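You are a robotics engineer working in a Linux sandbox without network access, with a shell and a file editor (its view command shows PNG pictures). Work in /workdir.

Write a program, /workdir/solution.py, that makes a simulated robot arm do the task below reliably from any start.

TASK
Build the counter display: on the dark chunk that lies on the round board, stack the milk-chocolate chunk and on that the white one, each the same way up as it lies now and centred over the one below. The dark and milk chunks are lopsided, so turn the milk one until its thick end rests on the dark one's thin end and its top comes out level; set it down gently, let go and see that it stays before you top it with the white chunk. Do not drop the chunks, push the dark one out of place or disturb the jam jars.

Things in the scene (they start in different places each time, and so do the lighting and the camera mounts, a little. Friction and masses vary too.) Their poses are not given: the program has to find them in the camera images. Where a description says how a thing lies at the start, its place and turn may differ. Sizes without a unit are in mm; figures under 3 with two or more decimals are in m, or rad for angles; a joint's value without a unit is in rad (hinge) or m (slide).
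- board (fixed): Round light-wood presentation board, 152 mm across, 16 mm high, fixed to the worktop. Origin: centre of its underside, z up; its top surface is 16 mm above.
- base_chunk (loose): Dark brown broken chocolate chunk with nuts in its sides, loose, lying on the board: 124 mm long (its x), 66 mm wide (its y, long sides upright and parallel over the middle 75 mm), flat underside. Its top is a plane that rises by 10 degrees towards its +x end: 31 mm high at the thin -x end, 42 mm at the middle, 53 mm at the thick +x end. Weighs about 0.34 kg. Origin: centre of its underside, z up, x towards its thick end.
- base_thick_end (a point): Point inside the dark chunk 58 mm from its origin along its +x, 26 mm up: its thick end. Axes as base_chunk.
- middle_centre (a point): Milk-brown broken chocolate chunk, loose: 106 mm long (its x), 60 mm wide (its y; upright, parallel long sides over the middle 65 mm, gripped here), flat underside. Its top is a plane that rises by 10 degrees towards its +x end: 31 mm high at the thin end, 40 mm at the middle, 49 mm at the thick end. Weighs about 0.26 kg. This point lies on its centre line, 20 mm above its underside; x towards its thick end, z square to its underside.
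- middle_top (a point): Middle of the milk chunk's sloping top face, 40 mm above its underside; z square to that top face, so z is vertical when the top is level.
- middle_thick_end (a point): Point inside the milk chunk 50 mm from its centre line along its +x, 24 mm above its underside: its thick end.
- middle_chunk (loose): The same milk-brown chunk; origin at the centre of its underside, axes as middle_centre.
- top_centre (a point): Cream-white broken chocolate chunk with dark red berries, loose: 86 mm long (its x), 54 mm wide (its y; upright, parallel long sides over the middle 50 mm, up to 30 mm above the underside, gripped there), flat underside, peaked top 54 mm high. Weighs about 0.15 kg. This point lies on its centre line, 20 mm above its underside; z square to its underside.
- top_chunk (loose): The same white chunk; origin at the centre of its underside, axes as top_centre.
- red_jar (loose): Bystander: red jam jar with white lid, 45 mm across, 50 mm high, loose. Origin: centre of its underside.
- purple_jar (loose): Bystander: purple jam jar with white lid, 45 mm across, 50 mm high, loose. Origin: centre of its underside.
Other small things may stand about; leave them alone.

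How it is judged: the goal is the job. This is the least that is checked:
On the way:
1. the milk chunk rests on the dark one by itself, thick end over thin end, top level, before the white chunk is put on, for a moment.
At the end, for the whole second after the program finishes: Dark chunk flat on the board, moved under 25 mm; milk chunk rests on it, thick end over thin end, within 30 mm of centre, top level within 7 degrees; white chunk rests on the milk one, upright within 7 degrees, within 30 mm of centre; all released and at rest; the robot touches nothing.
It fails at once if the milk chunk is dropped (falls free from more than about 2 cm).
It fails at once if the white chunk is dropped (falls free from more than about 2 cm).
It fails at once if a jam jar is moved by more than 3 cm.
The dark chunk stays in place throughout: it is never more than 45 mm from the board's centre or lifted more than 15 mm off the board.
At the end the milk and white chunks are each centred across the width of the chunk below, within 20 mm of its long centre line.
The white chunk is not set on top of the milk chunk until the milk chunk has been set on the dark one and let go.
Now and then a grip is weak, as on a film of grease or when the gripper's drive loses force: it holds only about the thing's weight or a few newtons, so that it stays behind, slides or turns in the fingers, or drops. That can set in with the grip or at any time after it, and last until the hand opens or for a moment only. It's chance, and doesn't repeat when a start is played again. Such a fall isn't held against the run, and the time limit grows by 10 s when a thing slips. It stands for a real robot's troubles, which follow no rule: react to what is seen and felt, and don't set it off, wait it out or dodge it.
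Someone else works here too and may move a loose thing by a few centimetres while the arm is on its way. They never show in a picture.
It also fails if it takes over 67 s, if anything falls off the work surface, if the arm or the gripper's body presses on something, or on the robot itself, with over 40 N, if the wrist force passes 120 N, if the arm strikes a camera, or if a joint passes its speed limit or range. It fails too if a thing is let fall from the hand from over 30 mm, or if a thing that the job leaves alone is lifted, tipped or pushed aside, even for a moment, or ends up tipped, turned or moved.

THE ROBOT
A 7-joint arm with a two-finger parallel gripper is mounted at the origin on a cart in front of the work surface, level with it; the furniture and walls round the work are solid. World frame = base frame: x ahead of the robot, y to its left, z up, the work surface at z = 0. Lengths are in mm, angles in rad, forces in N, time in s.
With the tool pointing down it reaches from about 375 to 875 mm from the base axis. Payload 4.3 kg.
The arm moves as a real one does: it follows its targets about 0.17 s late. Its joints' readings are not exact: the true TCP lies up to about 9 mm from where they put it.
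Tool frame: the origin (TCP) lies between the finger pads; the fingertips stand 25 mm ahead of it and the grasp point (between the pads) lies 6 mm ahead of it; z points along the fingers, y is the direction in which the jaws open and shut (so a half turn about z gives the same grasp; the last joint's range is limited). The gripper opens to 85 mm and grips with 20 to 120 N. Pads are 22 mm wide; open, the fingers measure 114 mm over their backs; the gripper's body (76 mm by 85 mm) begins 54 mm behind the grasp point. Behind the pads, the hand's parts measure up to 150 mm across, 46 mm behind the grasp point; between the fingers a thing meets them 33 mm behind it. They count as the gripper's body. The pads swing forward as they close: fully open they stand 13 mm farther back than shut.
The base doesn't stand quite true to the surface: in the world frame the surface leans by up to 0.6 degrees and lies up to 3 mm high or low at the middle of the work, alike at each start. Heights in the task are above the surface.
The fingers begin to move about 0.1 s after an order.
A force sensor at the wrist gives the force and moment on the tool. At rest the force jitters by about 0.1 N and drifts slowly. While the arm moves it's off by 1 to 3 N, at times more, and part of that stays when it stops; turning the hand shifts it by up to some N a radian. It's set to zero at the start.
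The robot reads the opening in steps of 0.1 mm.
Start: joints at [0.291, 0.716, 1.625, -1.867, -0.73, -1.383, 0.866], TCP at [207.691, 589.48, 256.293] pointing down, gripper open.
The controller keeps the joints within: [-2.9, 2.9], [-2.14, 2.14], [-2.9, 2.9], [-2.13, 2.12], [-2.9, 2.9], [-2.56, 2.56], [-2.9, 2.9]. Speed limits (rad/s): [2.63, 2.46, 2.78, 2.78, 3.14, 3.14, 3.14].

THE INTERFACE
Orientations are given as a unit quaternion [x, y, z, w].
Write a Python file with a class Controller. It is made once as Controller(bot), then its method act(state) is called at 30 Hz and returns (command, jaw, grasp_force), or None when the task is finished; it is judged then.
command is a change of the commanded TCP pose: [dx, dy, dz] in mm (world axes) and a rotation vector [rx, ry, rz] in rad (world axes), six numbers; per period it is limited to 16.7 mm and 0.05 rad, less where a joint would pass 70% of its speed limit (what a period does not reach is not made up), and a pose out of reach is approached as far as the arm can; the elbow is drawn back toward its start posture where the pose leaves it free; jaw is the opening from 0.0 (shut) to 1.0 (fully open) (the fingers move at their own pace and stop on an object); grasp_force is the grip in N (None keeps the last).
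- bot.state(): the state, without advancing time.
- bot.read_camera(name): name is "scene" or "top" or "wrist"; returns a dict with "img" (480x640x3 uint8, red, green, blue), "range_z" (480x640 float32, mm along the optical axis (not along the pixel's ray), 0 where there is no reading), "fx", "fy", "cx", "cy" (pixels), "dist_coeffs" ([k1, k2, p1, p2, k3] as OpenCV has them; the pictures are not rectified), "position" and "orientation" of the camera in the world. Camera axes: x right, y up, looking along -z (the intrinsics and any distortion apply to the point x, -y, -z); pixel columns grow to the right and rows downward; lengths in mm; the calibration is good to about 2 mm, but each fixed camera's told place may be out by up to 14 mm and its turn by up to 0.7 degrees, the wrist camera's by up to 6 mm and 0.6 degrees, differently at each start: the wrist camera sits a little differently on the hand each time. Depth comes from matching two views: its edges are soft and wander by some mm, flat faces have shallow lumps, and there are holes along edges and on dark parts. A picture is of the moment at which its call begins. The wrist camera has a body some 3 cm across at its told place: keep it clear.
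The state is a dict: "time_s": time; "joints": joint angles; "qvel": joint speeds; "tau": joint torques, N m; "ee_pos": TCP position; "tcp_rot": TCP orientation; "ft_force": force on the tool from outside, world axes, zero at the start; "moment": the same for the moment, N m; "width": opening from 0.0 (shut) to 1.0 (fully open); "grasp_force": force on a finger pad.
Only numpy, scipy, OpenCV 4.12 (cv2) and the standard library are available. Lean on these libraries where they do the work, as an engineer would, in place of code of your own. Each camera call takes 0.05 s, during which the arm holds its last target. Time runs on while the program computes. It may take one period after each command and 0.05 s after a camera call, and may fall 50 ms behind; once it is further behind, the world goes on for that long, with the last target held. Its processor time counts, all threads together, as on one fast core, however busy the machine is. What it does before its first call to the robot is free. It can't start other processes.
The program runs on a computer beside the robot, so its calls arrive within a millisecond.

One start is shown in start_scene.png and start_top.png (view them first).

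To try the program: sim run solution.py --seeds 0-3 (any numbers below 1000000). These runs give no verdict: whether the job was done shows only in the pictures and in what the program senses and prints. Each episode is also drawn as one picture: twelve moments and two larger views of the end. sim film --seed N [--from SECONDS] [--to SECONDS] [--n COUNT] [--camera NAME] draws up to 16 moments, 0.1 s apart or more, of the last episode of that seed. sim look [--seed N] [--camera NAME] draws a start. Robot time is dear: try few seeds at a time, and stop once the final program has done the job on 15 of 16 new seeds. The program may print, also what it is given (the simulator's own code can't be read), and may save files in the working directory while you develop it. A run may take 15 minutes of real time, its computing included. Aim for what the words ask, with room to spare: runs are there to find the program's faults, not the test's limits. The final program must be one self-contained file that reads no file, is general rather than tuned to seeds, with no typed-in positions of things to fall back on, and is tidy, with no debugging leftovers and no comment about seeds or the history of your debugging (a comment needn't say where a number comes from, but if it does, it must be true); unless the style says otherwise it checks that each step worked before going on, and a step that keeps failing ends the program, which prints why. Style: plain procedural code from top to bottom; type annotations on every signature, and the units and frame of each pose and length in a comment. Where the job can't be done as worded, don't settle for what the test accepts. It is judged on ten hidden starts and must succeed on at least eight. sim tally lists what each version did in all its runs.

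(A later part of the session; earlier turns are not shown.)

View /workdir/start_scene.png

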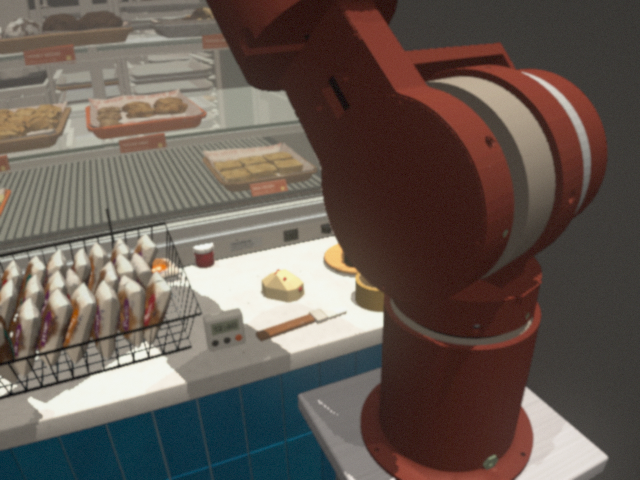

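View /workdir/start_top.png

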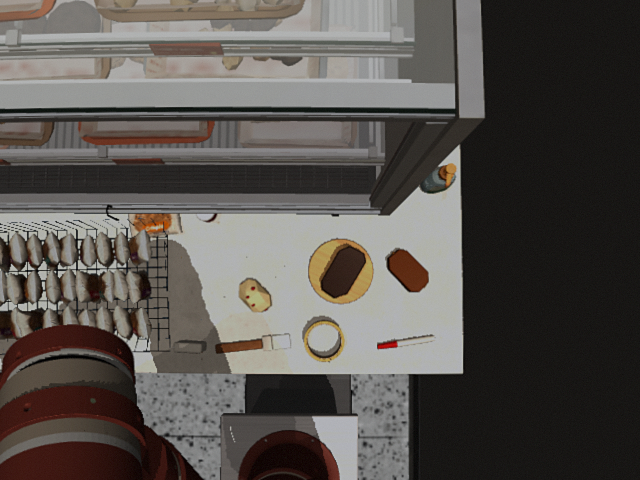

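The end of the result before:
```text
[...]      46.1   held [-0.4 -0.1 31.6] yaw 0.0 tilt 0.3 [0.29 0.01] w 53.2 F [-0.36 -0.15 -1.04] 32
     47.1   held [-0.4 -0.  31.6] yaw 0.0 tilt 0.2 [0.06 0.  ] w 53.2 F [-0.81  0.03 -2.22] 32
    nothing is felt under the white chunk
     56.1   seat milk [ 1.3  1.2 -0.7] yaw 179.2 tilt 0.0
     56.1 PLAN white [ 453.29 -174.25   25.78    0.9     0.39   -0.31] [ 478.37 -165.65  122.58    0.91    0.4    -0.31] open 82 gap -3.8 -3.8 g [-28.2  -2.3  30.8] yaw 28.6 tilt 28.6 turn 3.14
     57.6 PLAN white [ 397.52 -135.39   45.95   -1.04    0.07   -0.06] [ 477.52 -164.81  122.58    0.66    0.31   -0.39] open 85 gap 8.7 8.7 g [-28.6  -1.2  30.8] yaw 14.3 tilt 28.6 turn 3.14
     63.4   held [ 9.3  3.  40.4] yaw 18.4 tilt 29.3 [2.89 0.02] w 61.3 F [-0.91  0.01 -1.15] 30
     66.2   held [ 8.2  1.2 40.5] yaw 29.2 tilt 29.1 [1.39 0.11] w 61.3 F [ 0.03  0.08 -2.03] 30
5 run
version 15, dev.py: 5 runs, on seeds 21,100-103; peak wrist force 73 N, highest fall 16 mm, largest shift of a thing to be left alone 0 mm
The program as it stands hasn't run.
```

```bash
cd /workdir && awk '/^seed 101:/,/^seed 102:/' out.txt | head -32 | cut -c1-190; awk '/^seed 103:/,0' out.txt | awk '$1>27 || $1+0==0' | cut -c1-190 | head -120
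```

```bash
cd /workdir && awk '/^seed 21:/,/^seed 100:/' out.txt | awk '$1>25' | cut -c1-190 | head -120;  awk '/^seed 102:/,/^seed 103:/' out.txt | awk '$1>21 && $1<32' | cut -c1-190; grep -n "drawn" out.txt
```

```text
seed 101: stopped at 77.00 s: out of time (77.0 s, 4.88 s of it while the program computed)
  peaks (forces smoothed over 0.04 s; joint_speed as a share of its limit): {'wrist_N': 73.25, 'joint_speed': 0.56}
  printed:
      0.0   search dark False [540.9 -88.6  15.8] yaw -6.7 tilt 0.0 0.56
      0.0   search milk False [ 479.1 -293.2   -0.3] yaw -47.3 tilt 0.1 0.92
      0.0   search white False [468.1 121.7  -2.7] yaw 25.9 tilt 0.0 0.83
      2.4 PLAN milk [ 481.11 -295.4    31.7     2.32   -0.     -0.  ] [532.4  -87.6   88.79  -0.12  -0.02  -0.17] open 85 gap 17.7 17.7 g [ 3.  0. 32.] yaw 180.0 tilt 0.0 turn 3.14
      4.9 move 2.5 [ 520.91 -133.62  185.81    1.8     0.      0.  ] err [2.74 0.01]  q [ 0.75 -2.02 -1.56] [ 0.76 -2.02 -1.56]
      4.9   refine dark [536.  -86.7  14. ] yaw -3.1 tilt 0.3 0.76 moved [5.59 0.06]
      4.9   search dark False [536.  -86.8  14.1] yaw -2.9 tilt 0.0 0.75
      4.9 PLAN milk [ 476.16 -293.52   30.04    2.32   -0.     -0.  ] [527.09 -86.5   86.94  -0.06  -0.01  -0.18] open 85 gap 17.8 17.8 g [ 3.  0. 32.] yaw 180.0 tilt 0.0 turn 3.14
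      6.5 move 1.6 [ 454.16 -336.35  168.04    1.8     0.      0.  ] err [1.88 0.01]  q [ 0.71 -1.95 -1.94] [ 0.75 -1.96 -1.92]
      6.5   refine milk [ 473.1 -293.9   -4.5] yaw -46.4 tilt 0.2 1.0 moved [3.75 0.02]
      6.5   search milk False [ 474.  -294.4   -4.3] yaw -47.1 tilt 0.0 1.0
      6.5 PLAN milk [ 475.09 -295.97   27.51    2.33   -0.     -0.  ] [527.09 -86.5   86.94  -0.06  -0.01  -0.18] open 85 gap 17.3 17.3 g [ 3.  0. 32.] yaw 180.0 tilt 0.0 turn 3.14
      7.7 move 1.2 [ 475.   -295.81   89.51    2.33   -0.     -0.  ] err [0.54 0.  ]  q [ 0.76 -2.06 -2.19] [ 0.76 -2.06 -2.19]
      7.7   refine milk [ 473.2 -291.9   -4.8] yaw -47.6 tilt 0.2 1.0 moved [1.97 0.02]
     10.1 move 0.6 [ 474.35 -293.33   44.7     2.31   -0.     -0.  ] err [3.4  0.01]  [-0.76 -1.42 -2.12]
     10.1   refine milk [ 476.  -291.6   14.7] yaw -47.5 tilt 0.6 0.71 moved [1.62 0.  ]
     10.1   held [ 2.9  1.1 32. ] yaw -180.0 tilt 0.1 [1.63 0.  ] w 59.3 F [-0.76 -1.42 -2.12] 33
     12.7 move 2.6 [527.12 -86.5  108.92  -0.06  -0.01  -0.18] err [5.14 0.  ]  q [ 0.08 -2.07  0.05] [ 0.09 -2.06  0.09]
     12.7   refine milk [531.2 -85.9  75.7] yaw 176.9 tilt 10.3 0.71 moved [0.05 0.  ]
     12.7   held [ 2.9 -0.  32. ] yaw -180.0 tilt 0.1 [0.05 0.  ] w 59.3 F [ 1.34 -0.28 -2.18] 33
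     12.7   refine dark [550.  -96.7  17.1] yaw -3.2 tilt 0.3 -0.12 moved [17.48  0.  ]
    the dark chunk is no longer where it was
     15.3 move 2.6 [ 473.63 -293.26   48.63    2.31   -0.      0.  ] err [1.94 0.01]  q [ 0.67 -2.06 -2.13] [ 0.67 -2.07 -2.12]
     16.3 move 0.8 [ 473.63 -293.26   31.63    2.31   -0.      0.  ] err [2.05 0.  ]  [-1.29 -0.92 -2.9 ]
     17.1 move 0.8 [ 473.63 -293.26   24.63    2.31   -0.      0.  ] err [2.05 0.  ] TOUCH [-15.27   6.46  71.54]
     18.6   refine milk [ 472.6 -291.8   -4.7] yaw -47.5 tilt 0.2 1.0 moved [1.42 0.  ]
     18.6 PLAN milk [ 474.58 -293.96   27.26    2.31   -0.     -0.  ] [527.09 -86.5   86.94  -0.06  -0.01  -0.18] open 85 gap 18.7 18.7 g [ 3.  0. 32.] yaw 180.0 tilt 0.0 turn 3.14
     20.0 move 1.4 [ 515.96 -176.74  183.99    1.8     0.      0.  ] err [0.89 0.  ]  q [ 0.71 -1.99 -1.66] [ 0.71 -1.99 -1.66]
     20.0   refine dark [534.2 -88.3  13.8] yaw -4.0 tilt 0.4 0.76 moved [2.36 0.01]
seed 103: stopped at 67.00 s: out of time (67.0 s, 3.12 s of it while the program computed)
  peaks (forces smoothed over 0.04 s; joint_speed as a share of its limit): {'wrist_N': 48.41, 'joint_speed': 0.56}; upsets: ['middle_chunk was moved 18 mm at 3.2 s']
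  printed:
      0.0   search dark False [ 518.3 -116.8   14.9] yaw 19.5 tilt 0.0 0.88
      0.0   search milk False [501.3 137.3   0.1] yaw -43.4 tilt 0.0 0.84
      0.0   search white False [ 388.6 -205.5   -2.4] yaw 95.2 tilt 0.0 0.73
     29.2 move 2.2 [ 500.27 -154.41  144.98    0.41    0.01   -0.01] err [2.22 0.01]  q [ 0.3  -1.97 -0.42] [ 0.32 -1.97 -0.42]
     29.2   refine white [ 500.5 -152.1  113.3] yaw 23.9 tilt 0.2 0.69 moved [0.1 0. ]
     29.2   held [ 0.9 -0.1 30.5] yaw 0.0 tilt 0.3 [0.09 0.  ] w 53.2 F [-0.46 -0.55 -1.06] 32
     29.2   refine milk [ 509.6 -149.2   52.5] yaw -156.3 tilt 10.1 0.06 moved [2.75 0.  ]
     29.2   refine dark [ 508.9 -151.4   11.1] yaw 24.5 tilt 0.0 0.03 moved [2.85 0.  ]
     30.5 move 0.7 [ 502.3  -152.72  128.3     0.41    0.01   -0.  ] err [3.38 0.01]  [-0.38 -0.42 -1.45]
     32.2 move 1.6 [ 502.3  -152.72  116.3     0.41    0.01   -0.  ] err [6.28 0.  ] TOUCH [-3.65  0.02 21.58]
     34.6   refine white [ 482.4 -160.7   88. ] yaw 22.4 tilt 0.2 0.36 moved [22.2   0.02]
     34.7   refine white [ 479.8 -161.9   87.5] yaw 22.4 tilt 0.3 0.37 moved [2.94 0.  ]
    the white chunk is sliding; catching it
     35.5 move 0.6 [ 501.61 -152.57  117.24    0.42    0.     -0.  ] err [6.22 0.  ] TOUCH [-5.64  0.3  48.22]
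     35.8   refine white [ 480.  -162.7   87.3] yaw 23.8 tilt 1.2 0.36 moved [0.24 0.02]
     35.8   held [-26.1   0.1  35.7] yaw 0.0 tilt 1.8 [0.38 0.02] w 52.9 F [-4.25  0.36 29.04] 33
     38.2   refine white [ 479.6 -162.6   87.1] yaw 24.3 tilt 1.0 0.36 moved [0.54 0.01]
     38.3   refine white [ 479.5 -162.6   87.1] yaw 24.1 tilt 0.8 0.36 moved [0.05 0.  ]
     38.4   refine white [ 479.6 -162.5   87. ] yaw 23.8 tilt 0.6 0.36 moved [0.17 0.01]
     38.5   refine white [ 479.6 -162.4   86.8] yaw 23.2 tilt 0.5 0.36 moved [0.22 0.01]
     38.6   refine white [ 479.5 -162.4   86.6] yaw 23.1 tilt 0.5 0.36 moved [0.22 0.  ]
     38.6   refine white [ 479.6 -162.4   86.5] yaw 23.2 tilt 0.4 0.38 moved [0.18 0.  ]
     38.7   refine white [ 479.5 -162.3   86.4] yaw 23.1 tilt 0.4 0.37 moved [0.16 0.  ]
     38.8   refine white [ 479.5 -162.3   86.3] yaw 23.0 tilt 0.4 0.36 moved [0.12 0.  ]
     38.9   refine white [ 479.4 -162.3   86.2] yaw 22.9 tilt 0.4 0.36 moved [0.16 0.  ]
     39.0   refine white [ 479.5 -162.4   86.1] yaw 23.2 tilt 0.3 0.36 moved [0.17 0.  ]
     39.1   refine white [ 479.4 -162.3   86.1] yaw 22.9 tilt 0.4 0.36 moved [0.14 0.01]
     39.1   refine white [ 479.4 -162.4   86. ] yaw 22.9 tilt 0.3 0.37 moved [0.08 0.  ]
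     39.2   refine white [ 479.4 -162.3   85.9] yaw 23.0 tilt 0.3 0.36 moved [0.18 0.  ]
     39.3   refine white [ 479.4 -162.2   85.8] yaw 23.0 tilt 0.4 0.37 moved [0.1 0. ]
     39.4   refine white [ 479.3 -162.1   85.8] yaw 22.6 tilt 0.4 0.37 moved [0.23 0.01]
     39.5   refine white [ 479.4 -162.3   85.7] yaw 23.3 tilt 0.4 0.37 moved [0.25 0.01]
     39.6   refine white [ 479.2 -162.2   85.7] yaw 22.7 tilt 0.5 0.37 moved [0.22 0.01]
     39.6   refine white [ 479.3 -162.2   85.7] yaw 22.8 tilt 0.5 0.37 moved [0.07 0.  ]
     39.7   refine white [ 479.3 -162.2   85.7] yaw 23.0 tilt 0.5 0.37 moved [0.07 0.  ]
     39.8   refine white [ 479.3 -162.2   85.7] yaw 23.0 tilt 0.6 0.37 moved [0.06 0.  ]
     39.9   refine white [ 479.2 -162.2   85.7] yaw 23.1 tilt 0.6 0.37 moved [0.13 0.  ]
     40.0   refine white [ 479.3 -162.3   85.7] yaw 23.5 tilt 0.6 0.37 moved [0.09 0.01]
     40.1   refine white [ 479.3 -162.2   85.7] yaw 23.1 tilt 0.6 0.37 moved [0.06 0.01]
     40.1   refine white [ 479.2 -162.1   85.7] yaw 22.9 tilt 0.7 0.36 moved [0.11 0.  ]
     40.2   refine white [ 479.2 -162.2   85.7] yaw 23.2 tilt 0.7 0.36 moved [0.08 0.01]
     40.3   refine white [ 479.2 -162.2   85.7] yaw 23.1 tilt 0.7 0.36 moved [0.05 0.  ]
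     40.4   refine white [ 479.1 -162.2   85.8] yaw 23.0 tilt 0.8 0.37 moved [0.08 0.  ]
     40.5   refine white [ 479.2 -162.2   85.7] yaw 23.0 tilt 0.8 0.37 moved [0.05 0.  ]
     42.4   refine white [ 479.  -161.8   85.8] yaw 22.0 tilt 1.4 0.82 moved [0.38 0.03]
     42.4   refine milk [ 507.4 -147.8   66.7] yaw -156.0 tilt 10.1 -0.55 moved [14.5   0.01]
     42.8   refine white [ 479.1 -161.8   85.7] yaw 22.2 tilt 1.4 0.84 moved [0.11 0.  ]
     42.8   seat milk [ 1.5  1.7 -0.9] yaw 179.2 tilt 0.0
    the white chunk has to be set again: it is off its seat by (26, -1, -6) mm
     42.8 PLAN white [ 479.28 -162.62  117.69    0.39    0.02    0.01] [ 503.27 -152.2   123.85    0.41    0.      0.  ] open 84 gap 18.6 15.0 g [ 0.  0. 32.] yaw 0.0 tilt 0.0 turn 3.14
     43.7 move 0.9 [ 479.61 -164.12  179.67    0.39    0.02    0.01] err [0.87 0.  ]  q [ 0.43 -1.99 -0.42] [ 0.42 -1.99 -0.43]
     43.7   refine white [ 479.  -161.6   85.6] yaw 22.8 tilt 2.1 0.91 moved [0.28 0.02]
     46.1   refine white [ 479.8 -161.   104.6] yaw 23.0 tilt 1.9 0.69 moved [0.24 0.01]
     46.1   held [-0.4 -0.1 31.6] yaw 0.0 tilt 0.3 [0.29 0.01] w 53.2 F [-0.36 -0.15 -1.04] 32
     47.1 move 1.0 [ 503.5  -152.1   145.48    0.41    0.01   -0.01] err [3.78 0.01]  q [ 0.41 -1.99 -0.36] [ 0.41 -1.99 -0.36]
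     47.1   refine white [ 501.1 -151.2  110.6] yaw 23.6 tilt 0.7 0.68 moved [0.03 0.  ]
     47.1   held [-0.4 -0.  31.6] yaw 0.0 tilt 0.2 [0.06 0.  ] w 53.2 F [-0.81  0.03 -2.22] 32
     47.1   refine milk [ 509.6 -149.2   52.5] yaw -156.3 tilt 10.1 0.0 moved [0. 0.]
     47.1   refine dark [ 508.9 -150.8   10.9] yaw 24.5 tilt 0.1 0.22 moved [0.59 0.  ]
    nothing is felt under the white chunk
     52.7 move 1.5 [ 479.08 -161.94  138.97    0.4     0.03    0.02] err [2.97 0.01]  q [ 0.4  -2.02 -0.42] [ 0.41 -2.02 -0.41]
     56.1   refine white [ 465.1 -149.2   19.9] yaw 24.9 tilt 0.5 -2.05 moved [30.63  0.04]
     56.1   seat milk [ 1.3  1.2 -0.7] yaw 179.2 tilt 0.0
     56.1 PLAN white [ 453.29 -174.25   25.78    0.9     0.39   -0.31] [ 478.37 -165.65  122.58    0.91    0.4    -0.31] open 82 gap -3.8 -3.8 g [-28.2  -2.3  30.8] yaw 28.6 tilt 28.6 turn 3
     57.6 move 1.5 [ 418.4  -206.19  165.      1.      0.      0.  ] err [1.14 0.  ]  q [ 0.36 -2.11 -1.14] [ 0.38 -2.12 -1.13]
     57.6   refine white [ 478.4 -161.2   -5. ] yaw 22.8 tilt 0.0 0.0 moved [0. 0.]
     57.6   search white False [0. 0. 0.] yaw 0.0 tilt 0.0 0.0
     57.6   search white True [ 399.9 -144.     4.9] yaw -73.4 tilt 30.7 0.22
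     57.6 PLAN white [ 397.52 -135.39   45.95   -1.04    0.07   -0.06] [ 477.52 -164.81  122.58    0.66    0.31   -0.39] open 85 gap 8.7 8.7 g [-28.6  -1.2  30.8] yaw 14.3 tilt 28.6 turn 3.1
     60.2 move 2.6 [ 393.68 -139.76  107.68   -1.04    0.07   -0.06] err [3.09 0.01]  q [-0.13 -2.11  0.44] [-0.11 -2.12  0.48]
     60.2   refine white [ 398.4 -147.7    5.2] yaw -65.3 tilt 29.4 0.45 moved [3.95 0.15]
     61.6 move 1.2 [ 394.64 -138.51   46.07   -0.9     0.06   -0.06] err [2.9 0. ]  [-1.49 -0.08 -1.15]
     62.7 move 0.6 [ 391.33 -130.67   50.97   -0.9     0.05   -0.06] err [2.1 0. ]  [-4.79 -1.84 -1.81]
     63.4   refine white [ 398.2 -138.4   29.6] yaw -67.5 tilt 29.7 0.36 moved [2.62 0.04]
     63.4   held [ 9.3  3.  40.4] yaw 18.4 tilt 29.3 [2.89 0.02] w 61.3 F [-0.91  0.01 -1.15] 30
     66.2 move 2.8 [ 480.18 -168.04  144.54    0.69    0.34   -0.39] err [1.66 0.  ]  q [ 0.13 -1.99 -1.89] [ 0.14 -1.99 -1.89]
     66.2   refine white [ 502.  -151.4  114.8] yaw 14.5 tilt 6.1 0.28 moved [2.14 0.2 ]
     66.2   held [ 8.2  1.2 40.5] yaw 29.2 tilt 29.1 [1.39 0.11] w 61.3 F [ 0.03  0.08 -2.03] 30
     66.2   refine milk [ 509.6 -149.2   52.5] yaw -156.3 tilt 10.1 0.0 moved [0. 0.]
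     66.2   refine dark [ 509.3 -152.3   10.1] yaw 24.5 tilt 0.1 0.04 moved [1.7 0. ]
seed 21 drawn, picture: /workdir/pics/film_32_21.png
seed 100 drawn, picture: /workdir/pics/film_32_100.png
seed 101 drawn, picture: /workdir/pics/film_32_101.png
seed 102 drawn, picture: /workdir/pics/film_32_102.png
seed 103 drawn, picture: /workdir/pics/film_32_103.png
```

```text
seed 21: stopped at 67.00 s: out of time (67.0 s, 2.78 s of it while the program computed)
  peaks (forces smoothed over 0.04 s; joint_speed as a share of its limit): {'wrist_N': 26.57, 'joint_speed': 0.56}
  printed:
     25.7 move 2.3 [524.68  81.32 170.57   1.     0.     0.  ] err [1.16 0.  ]  q [ 0.48 -1.98 -0.47] [ 0.49 -1.98 -0.47]
     25.7   refine white [622.6 135.1   0.8] yaw -133.9 tilt 0.2 0.36 moved [14.91  0.77]
     25.7   search white False [622.3 135.    0.6] yaw -133.3 tilt 0.0 0.38
     25.7 PLAN white [604.13 116.93  32.44   3.46   0.06  -0.17] [463.8   47.82 128.41   1.8   -0.18  -0.03] open 85 gap -24.2 5.3 g [25.6 -0.9 31.8] yaw -28.6 tilt 10.3 turn 0.0
     28.5 move 2.8 [593.59 113.48  93.44   3.46   0.06  -0.17] err [1.56 0.  ]  q [ 0.56 -2.07 -2.57] [ 0.54 -2.07 -2.57]
     28.5   refine white [614.3 130.2  -1.7] yaw -139.2 tilt 0.2 0.33 moved [9.63 0.1 ]
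    the map leaves the hand 24 mm too little room; feeling the way
     32.7 move 0.6 [593.73 114.58  47.35   3.35   0.04  -0.17] err [5.61 0.01]  [-0.51 -0.16 -0.8 ]
     32.7   refine white [620.  130.2  19.1] yaw -143.5 tilt 3.7 0.17 moved [2.29 0.1 ]
     32.7   held [-18.1   8.7  35.4] yaw -24.7 tilt 11.8 [3.63 0.06] w 54.2 F [-0.51 -0.16 -0.8 ] 31
     35.5 move 2.7 [466.2   49.75 150.07   1.88  -0.21   0.  ] err [8.98 0.01]  q [ 0.07 -2.06 -1.27] [ 0.1  -2.05 -1.24]
     35.5   refine white [470.8  26.2 115.8] yaw 132.2 tilt 2.0 0.17 moved [0.35 0.02]
     35.5   held [-18.3   8.4  35.4] yaw -25.1 tilt 10.8 [0.19 0.02] w 54.2 F [-0.39 -0.54 -1.72] 31
     35.5   refine milk [480.   36.2  56.4] yaw 131.8 tilt 9.7 0.34 moved [13.9  0. ]
     35.5   refine dark [483.2  32.2  15.4] yaw -47.7 tilt 0.1 0.0 moved [10.53  0.  ]
     36.2 move 0.6 [462.16  62.78 143.66   1.87  -0.19  -0.01] err [2.63 0.  ]  [-0.16 -0.09 -1.57]
     36.9 move 0.6 [462.16  62.78 133.66   1.87  -0.19  -0.01] err [2.92 0.  ]  [-0.4  -0.19 -1.82]
     38.5 move 1.6 [462.16  62.78 121.66   1.87  -0.19  -0.01] err [6.71 0.  ] TOUCH [-1.56  0.22  6.9 ]
     42.0   refine white [476.2  41.3  97.9] yaw 131.2 tilt 0.6 0.18 moved [1.64 0.01]
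     42.1   refine white [476.2  41.4  97.8] yaw 131.4 tilt 0.6 0.18 moved [0.12 0.  ]
     42.2   refine white [476.2  41.5  97.8] yaw 131.6 tilt 0.6 0.18 moved [0.13 0.  ]
     42.3   refine white [476.6  42.2  97.6] yaw 135.2 tilt 0.7 0.18 moved [0.83 0.06]
     42.4   refine white [476.4  41.9  97.6] yaw 134.2 tilt 0.7 0.18 moved [0.32 0.02]
     42.5   refine white [476.6  42.4  96. ] yaw 135.1 tilt 0.7 0.21 moved [1.67 0.02]
     42.5   refine white [476.7  42.4  95.5] yaw 135.8 tilt 0.7 0.23 moved [0.56 0.01]
     42.6   refine white [476.7  42.3  95.5] yaw 135.2 tilt 0.6 0.24 moved [0.06 0.01]
     42.7   refine white [476.6  42.   95.6] yaw 134.1 tilt 0.6 0.23 moved [0.32 0.02]
     42.8   refine white [476.6  42.   95.6] yaw 133.7 tilt 0.6 0.22 moved [0.06 0.01]
     42.9   refine white [476.5  42.1  95.5] yaw 134.3 tilt 0.6 0.23 moved [0.21 0.01]
     43.0   refine white [476.9  42.5  95.5] yaw 136.3 tilt 0.5 0.25 moved [0.49 0.04]
     43.0   refine white [476.9  42.4  95.6] yaw 136.2 tilt 0.5 0.24 moved [0.1 0. ]
     43.1   refine white [476.9  42.6  95.4] yaw 136.5 tilt 0.5 0.23 moved [0.26 0.01]
     43.2   refine white [476.9  42.6  95.4] yaw 136.0 tilt 0.5 0.24 moved [0.03 0.01]
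     43.3   refine white [477.   42.6  95.5] yaw 136.8 tilt 0.5 0.24 moved [0.15 0.01]
     43.4   refine white [477.   42.6  95.5] yaw 136.3 tilt 0.5 0.24 moved [0.04 0.01]
     43.5   refine white [476.9  42.5  95.4] yaw 136.0 tilt 0.6 0.22 moved [0.13 0.01]
     43.5   refine white [476.8  42.5  95.4] yaw 135.9 tilt 0.6 0.23 moved [0.04 0.  ]
     43.6   refine white [476.8  42.3  95.5] yaw 134.8 tilt 0.6 0.21 moved [0.22 0.02]
     43.7   refine white [476.9  42.4  95.5] yaw 134.9 tilt 0.7 0.24 moved [0.12 0.  ]
     43.8   refine white [476.8  42.2  95.6] yaw 134.5 tilt 0.7 0.24 moved [0.16 0.01]
     43.9   refine white [476.9  42.3  95.6] yaw 135.0 tilt 0.8 0.23 moved [0.07 0.01]
     44.0   refine white [476.8  42.   95.7] yaw 133.4 tilt 0.8 0.23 moved [0.26 0.03]
     44.0   refine white [476.9  42.4  95.5] yaw 134.9 tilt 0.8 0.23 moved [0.38 0.03]
     44.1   refine white [476.7  42.3  95.6] yaw 134.3 tilt 0.9 0.24 moved [0.2  0.01]
     44.2   refine white [476.8  42.3  95.6] yaw 134.6 tilt 0.9 0.24 moved [0.05 0.  ]
     44.3   refine white [476.9  42.2  95.7] yaw 134.2 tilt 1.0 0.24 moved [0.22 0.01]
     44.4   refine white [477.3  42.9  95.5] yaw 137.8 tilt 1.0 0.24 moved [0.87 0.06]
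     44.5   refine white [476.8  42.2  95.6] yaw 134.2 tilt 1.0 0.23 moved [0.87 0.06]
     45.9   refine white [479.4  43.6  96.1] yaw 134.7 tilt 7.1 0.32 moved [3.01 0.11]
     45.9   refine milk [480.5  33.5  57. ] yaw 132.0 tilt 9.7 -0.0 moved [2.81 0.  ]
     45.9   refine dark [484.2  33.1  15.4] yaw -47.8 tilt 0.1 0.0 moved [1.35 0.  ]
     46.2   refine white [479.   43.2  96.1] yaw 132.2 tilt 7.1 0.2 moved [0.6  0.04]
     46.2   seat milk [-2.8 -2.5  0. ] yaw 179.8 tilt 0.7
    the white chunk has to be set again: it leans by 7 degrees
     46.2 PLAN white [476.61  40.03 127.87   2.31   0.1   -0.08] [476.6   38.75 128.39   2.3   -0.     0.01] open 84 gap 19.7 11.4 g [ 0.  0. 32.] yaw 0.0 tilt 0.0 turn 0.0
     47.7 move 1.5 [471.91  33.97 189.39   2.31   0.1   -0.08] err [1.52 0.  ]  q [ 0.24 -2.08 -2.17] [ 0.28 -2.09 -2.16]
     47.7   refine white [479.1  44.   97.2] yaw 142.6 tilt 10.9 0.62 moved [1.37 0.19]
    the white chunk lies 1 mm from where it was seen
     47.7 PLAN white [475.94  38.79 128.64   2.49   0.16  -0.1 ] [476.6   38.75 128.39   2.3   -0.     0.01] open 84 gap 19.7 8.9 g [ 0.  0. 32.] yaw 0.0 tilt 0.0 turn 0.0
     48.9 move 1.2 [469.92  28.75 189.53   2.49   0.16  -0.1 ] err [2.6  0.01]  q [ 0.27 -2.1  -2.5 ] [ 0.31 -2.11 -2.48]
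     48.9   refine white [477.9  43.2  97. ] yaw 141.9 tilt 10.8 0.5 moved [1.42 0.02]
     51.3   refine white [479.3  46.1 115. ] yaw 142.0 tilt 11.0 0.37 moved [3.71 0.01]
     51.3   held [ 1.6  3.2 33.4] yaw -0.0 tilt 0.6 [3.65 0.01] w 58.4 F [-0.12  0.21 -0.57] 29
     52.4 move 1.1 [477.42  37.84 151.77   2.3   -0.01   0.  ] err [1.84 0.01]  q [ 0.08 -1.99 -2.06] [ 0.08 -2.   -2.05]
     52.4   refine white [477.4  40.5 118.1] yaw 131.7 tilt 1.1 0.44 moved [0.73 0.01]
     52.4   held [ 2.2  0.2 33.7] yaw -0.0 tilt 0.9 [0.65 0.01] w 58.4 F [-0.02  0.16 -1.14] 29
     52.4   refine milk [475.5  30.3  56.8] yaw 132.0 tilt 9.7 0.05 moved [5.96 0.  ]
     52.4   refine dark [484.2  33.1  15.4] yaw -47.8 tilt 0.1 0.0 moved [0. 0.]
     54.3 move 0.9 [472.48  34.13 124.03   2.3   -0.01  -0.  ] err [9.26 0.  ] TOUCH [-0.63 -0.35  6.75]
     57.7   refine white [472.1  37.2  95.2] yaw 140.3 tilt 0.6 0.29 moved [4.84 0.15]
     57.8   refine white [472.2  37.2  95.3] yaw 141.2 tilt 0.8 0.32 moved [0.18 0.02]
     57.9   refine white [472.4  37.4  95.3] yaw 141.3 tilt 1.1 0.35 moved [0.21 0.01]
     58.0   refine white [472.3  37.5  95.2] yaw 141.1 tilt 1.4 0.32 moved [0.21 0.01]
     58.0   refine white [472.4  37.8  95.2] yaw 143.1 tilt 1.6 0.31 moved [0.4  0.04]
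     58.1   refine white [472.5  37.7  95.3] yaw 142.2 tilt 1.8 0.32 moved [0.25 0.02]
     58.2   refine white [472.4  37.9  95.1] yaw 142.5 tilt 2.0 0.32 moved [0.35 0.01]
     58.3   refine white [472.6  37.5  95.4] yaw 142.2 tilt 2.2 0.32 moved [0.53 0.01]
     58.4   refine white [472.6  38.   95.2] yaw 143.8 tilt 2.4 0.33 moved [0.53 0.03]
     58.5   refine white [472.4  37.9  95.1] yaw 142.6 tilt 2.6 0.26 moved [0.21 0.02]
     59.9   refine white [475.1  38.5  96.6] yaw 139.4 tilt 10.2 0.6 moved [3.11 0.16]
     59.9   refine milk [473.5  32.3  56.6] yaw 132.0 tilt 9.7 0.06 moved [2.86 0.  ]
     59.9   refine dark [484.2  33.1  15.8] yaw -47.8 tilt 0.1 0.01 moved [0.45 0.  ]
     60.2   refine white [475.   38.1  96.6] yaw 137.3 tilt 10.3 0.55 moved [0.42 0.04]
     60.2   seat milk [-6.6 -8.4 -0.1] yaw 179.8 tilt 0.7
    the white chunk has to be set again: it leans by 10 degrees
     60.2 PLAN white [471.8   33.38 128.09   2.39   0.15  -0.1 ] [469.55  37.53 128.01   2.3   -0.     0.01] open 84 gap 16.8 10.5 g [ 0.  0. 32.] yaw 0.0 tilt 0.0 turn 0.0
     61.4 move 1.2 [465.53  24.27 189.09   2.39   0.15  -0.1 ] err [2.02 0.  ]  q [ 0.14 -2.07 -2.45] [ 0.15 -2.08 -2.44]
     61.4   refine white [473.9  37.   95.9] yaw 136.4 tilt 9.9 0.68 moved [1.72 0.02]
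     63.8   refine white [474.1  38.1 113.8] yaw 136.4 tilt 10.1 0.43 moved [1.52 0.  ]
     63.8   held [-0.2 -0.5 32.7] yaw -0.0 tilt 0.0 [1.52 0.  ] w 59.0 F [-0.02  0.14 -0.52] 29
     64.8 move 1.0 [469.41  37.7  150.68   2.3   -0.     0.01] err [1.74 0.01]  q [ 0.01 -1.98 -2.12] [ 0.01 -1.99 -2.12]
     64.8   refine white [469.9  39.3 117.6] yaw 132.2 tilt 0.6 0.43 moved [0.49 0.01]
     64.8   held [ 0.1  0.2 32.9] yaw -0.0 tilt 0.7 [0.7  0.01] w 59.0 F [-0.16  0.13 -1.81] 29
     64.8   refine milk [472.9  31.4  56.6] yaw 132.0 tilt 9.7 0.02 moved [1.08 0.  ]
     64.8   refine dark [484.2  33.1  15.8] yaw -47.8 tilt 0.1 0.0 moved [0. 0.]
     66.9 move 1.1 [469.1   36.15 122.94   2.3    0.01   0.02] err [8.72 0.  ] TOUCH [-0.95 -0.68  8.07]
seed 100: ran (38.65 s, 1.65 s of it while the program computed)
     21.8 move 1.8 [ 509.58 -192.94  160.26   -0.6     0.      0.  ] err [3.05 0.01]  q [ 0.25 -1.86  0.49] [ 0.23 -1.86  0.48]
     21.8   refine white [ 566.7 -243.   -10.6] yaw -103.0 tilt 0.2 0.67 moved [5.84 0.13]
     21.8   search white False [ 567.6 -250.   -10.8] yaw 70.5 tilt 0.0 0.92
     21.8 PLAN white [ 562.42 -259.78   20.58   -2.41    0.23   -0.26] [505.45 -93.05 121.31  -2.61   0.17  -0.29] open 85 gap 17.0 17.0 g [-11.    1.6  31.4] yaw 151.4 tilt 20.1 turn 4.19
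     24.4 move 2.7 [ 546.59 -273.98   78.82   -2.41    0.23   -0.26] err [4.13 0.01]  q [ 0.53 -1.85  1.85] [ 0.39 -1.79  1.73]
     24.4   refine white [ 561.8 -245.7  -13.1] yaw 70.2 tilt 0.1 0.48 moved [7.6  0.01]
     29.4   refine white [ 575.8 -240.9    0.2] yaw 40.5 tilt 2.1 0.18 moved [16.22  0.52]
     29.4   held [-9.2  0.3 42.7] yaw -178.8 tilt 18.6 [15.5   0.04] w 52.9 F [ 0.19 -0.09 -1.03] 35
     30.2 move 0.7 [ 556.52 -255.16   22.19   -2.42    0.23   -0.26] err [2.18 0.01] TOUCH [-4.06 -8.11 62.  ]
     31.9   refine white [ 571.5 -238.3  -12.8] yaw 40.1 tilt 0.1 0.5 moved [2.28 0.  ]
     31.9   seat milk [ 1.2 -0.6 -0.6] yaw 179.4 tilt 0.6
     31.9 PLAN white [ 562.98 -245.95   20.82   -2.44    0.23   -0.27] [502.51 -90.01 121.32  -2.63   0.17  -0.3 ] open 84 gap 15.1 15.1 g [-11.4   0.   31.4] yaw 180.0 tilt 20.1 turn 3.67
573:seed 21 drawn, picture: /workdir/pics/film_32_21.png
574:seed 100 drawn, picture: /workdir/pics/film_32_100.png
575:seed 101 drawn, picture: /workdir/pics/film_32_101.png
576:seed 102 drawn, picture: /workdir/pics/film_32_102.png
577:seed 103 drawn, picture: /workdir/pics/film_32_103.png
```

View /workdir/pics/film_32_103.png

```bash
cd /workdir && sim film --seed 103 --from 31.8 --to 35.5 --n 16 --camera wrist; sim film --seed 21 --from 43 --to 61 --n 9 --camera wrist; sim film --seed 101 --from 12.5 --to 12.8 --n 1 --camera wrist
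```

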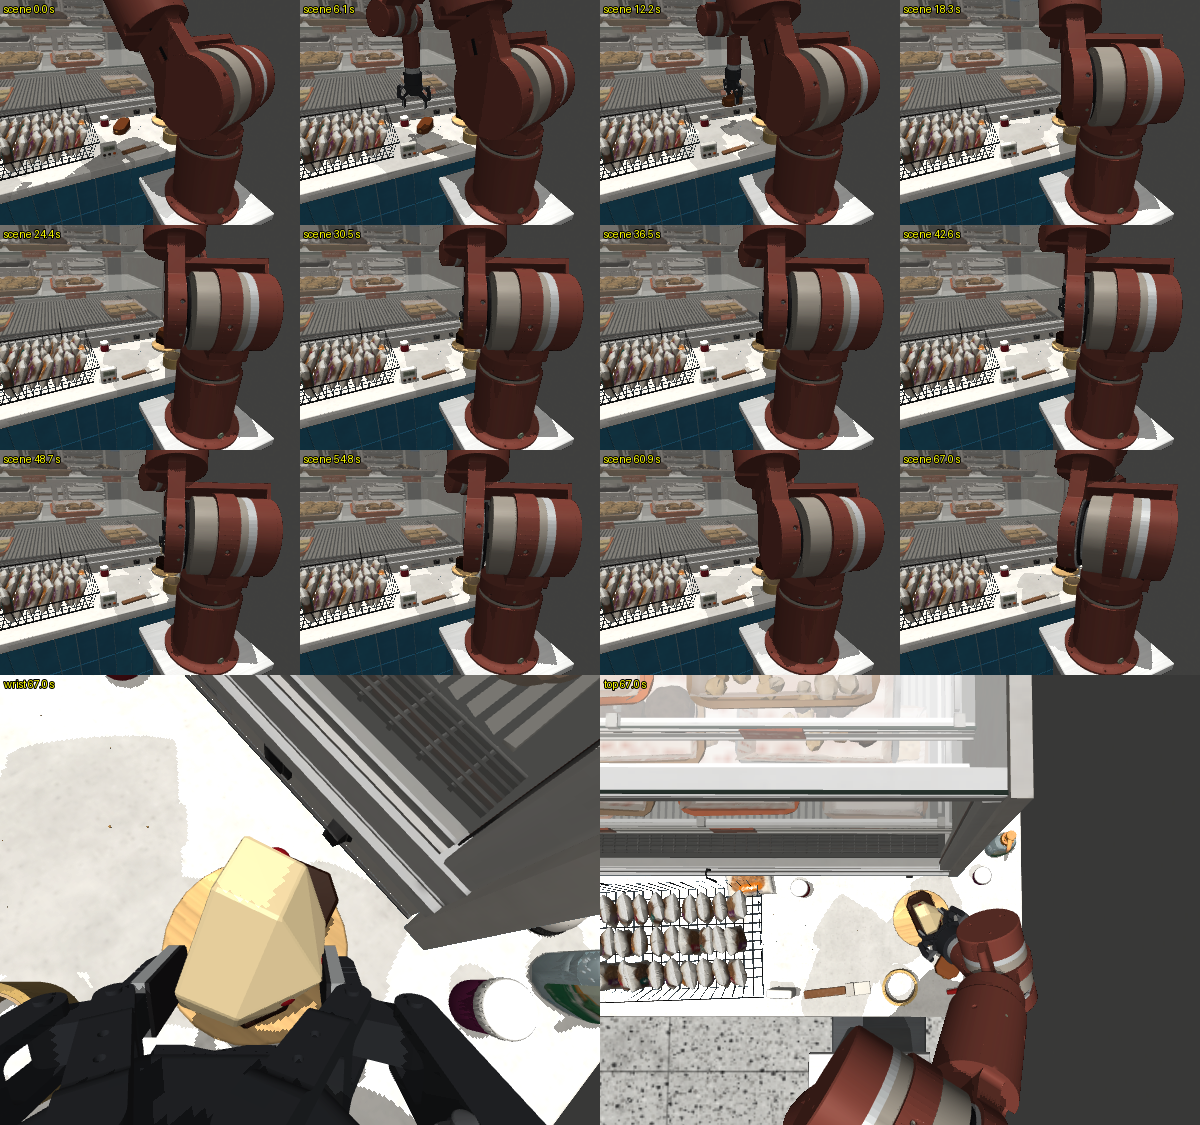

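```text
picture: /workdir/pics/part_11_103.png
picture: /workdir/pics/part_12_21.png
picture: /workdir/pics/part_13_101.png
```

View /workdir/pics/part_11_103.png

View /workdir/pics/part_12_21.png

View /workdir/pics/part_13_101.png

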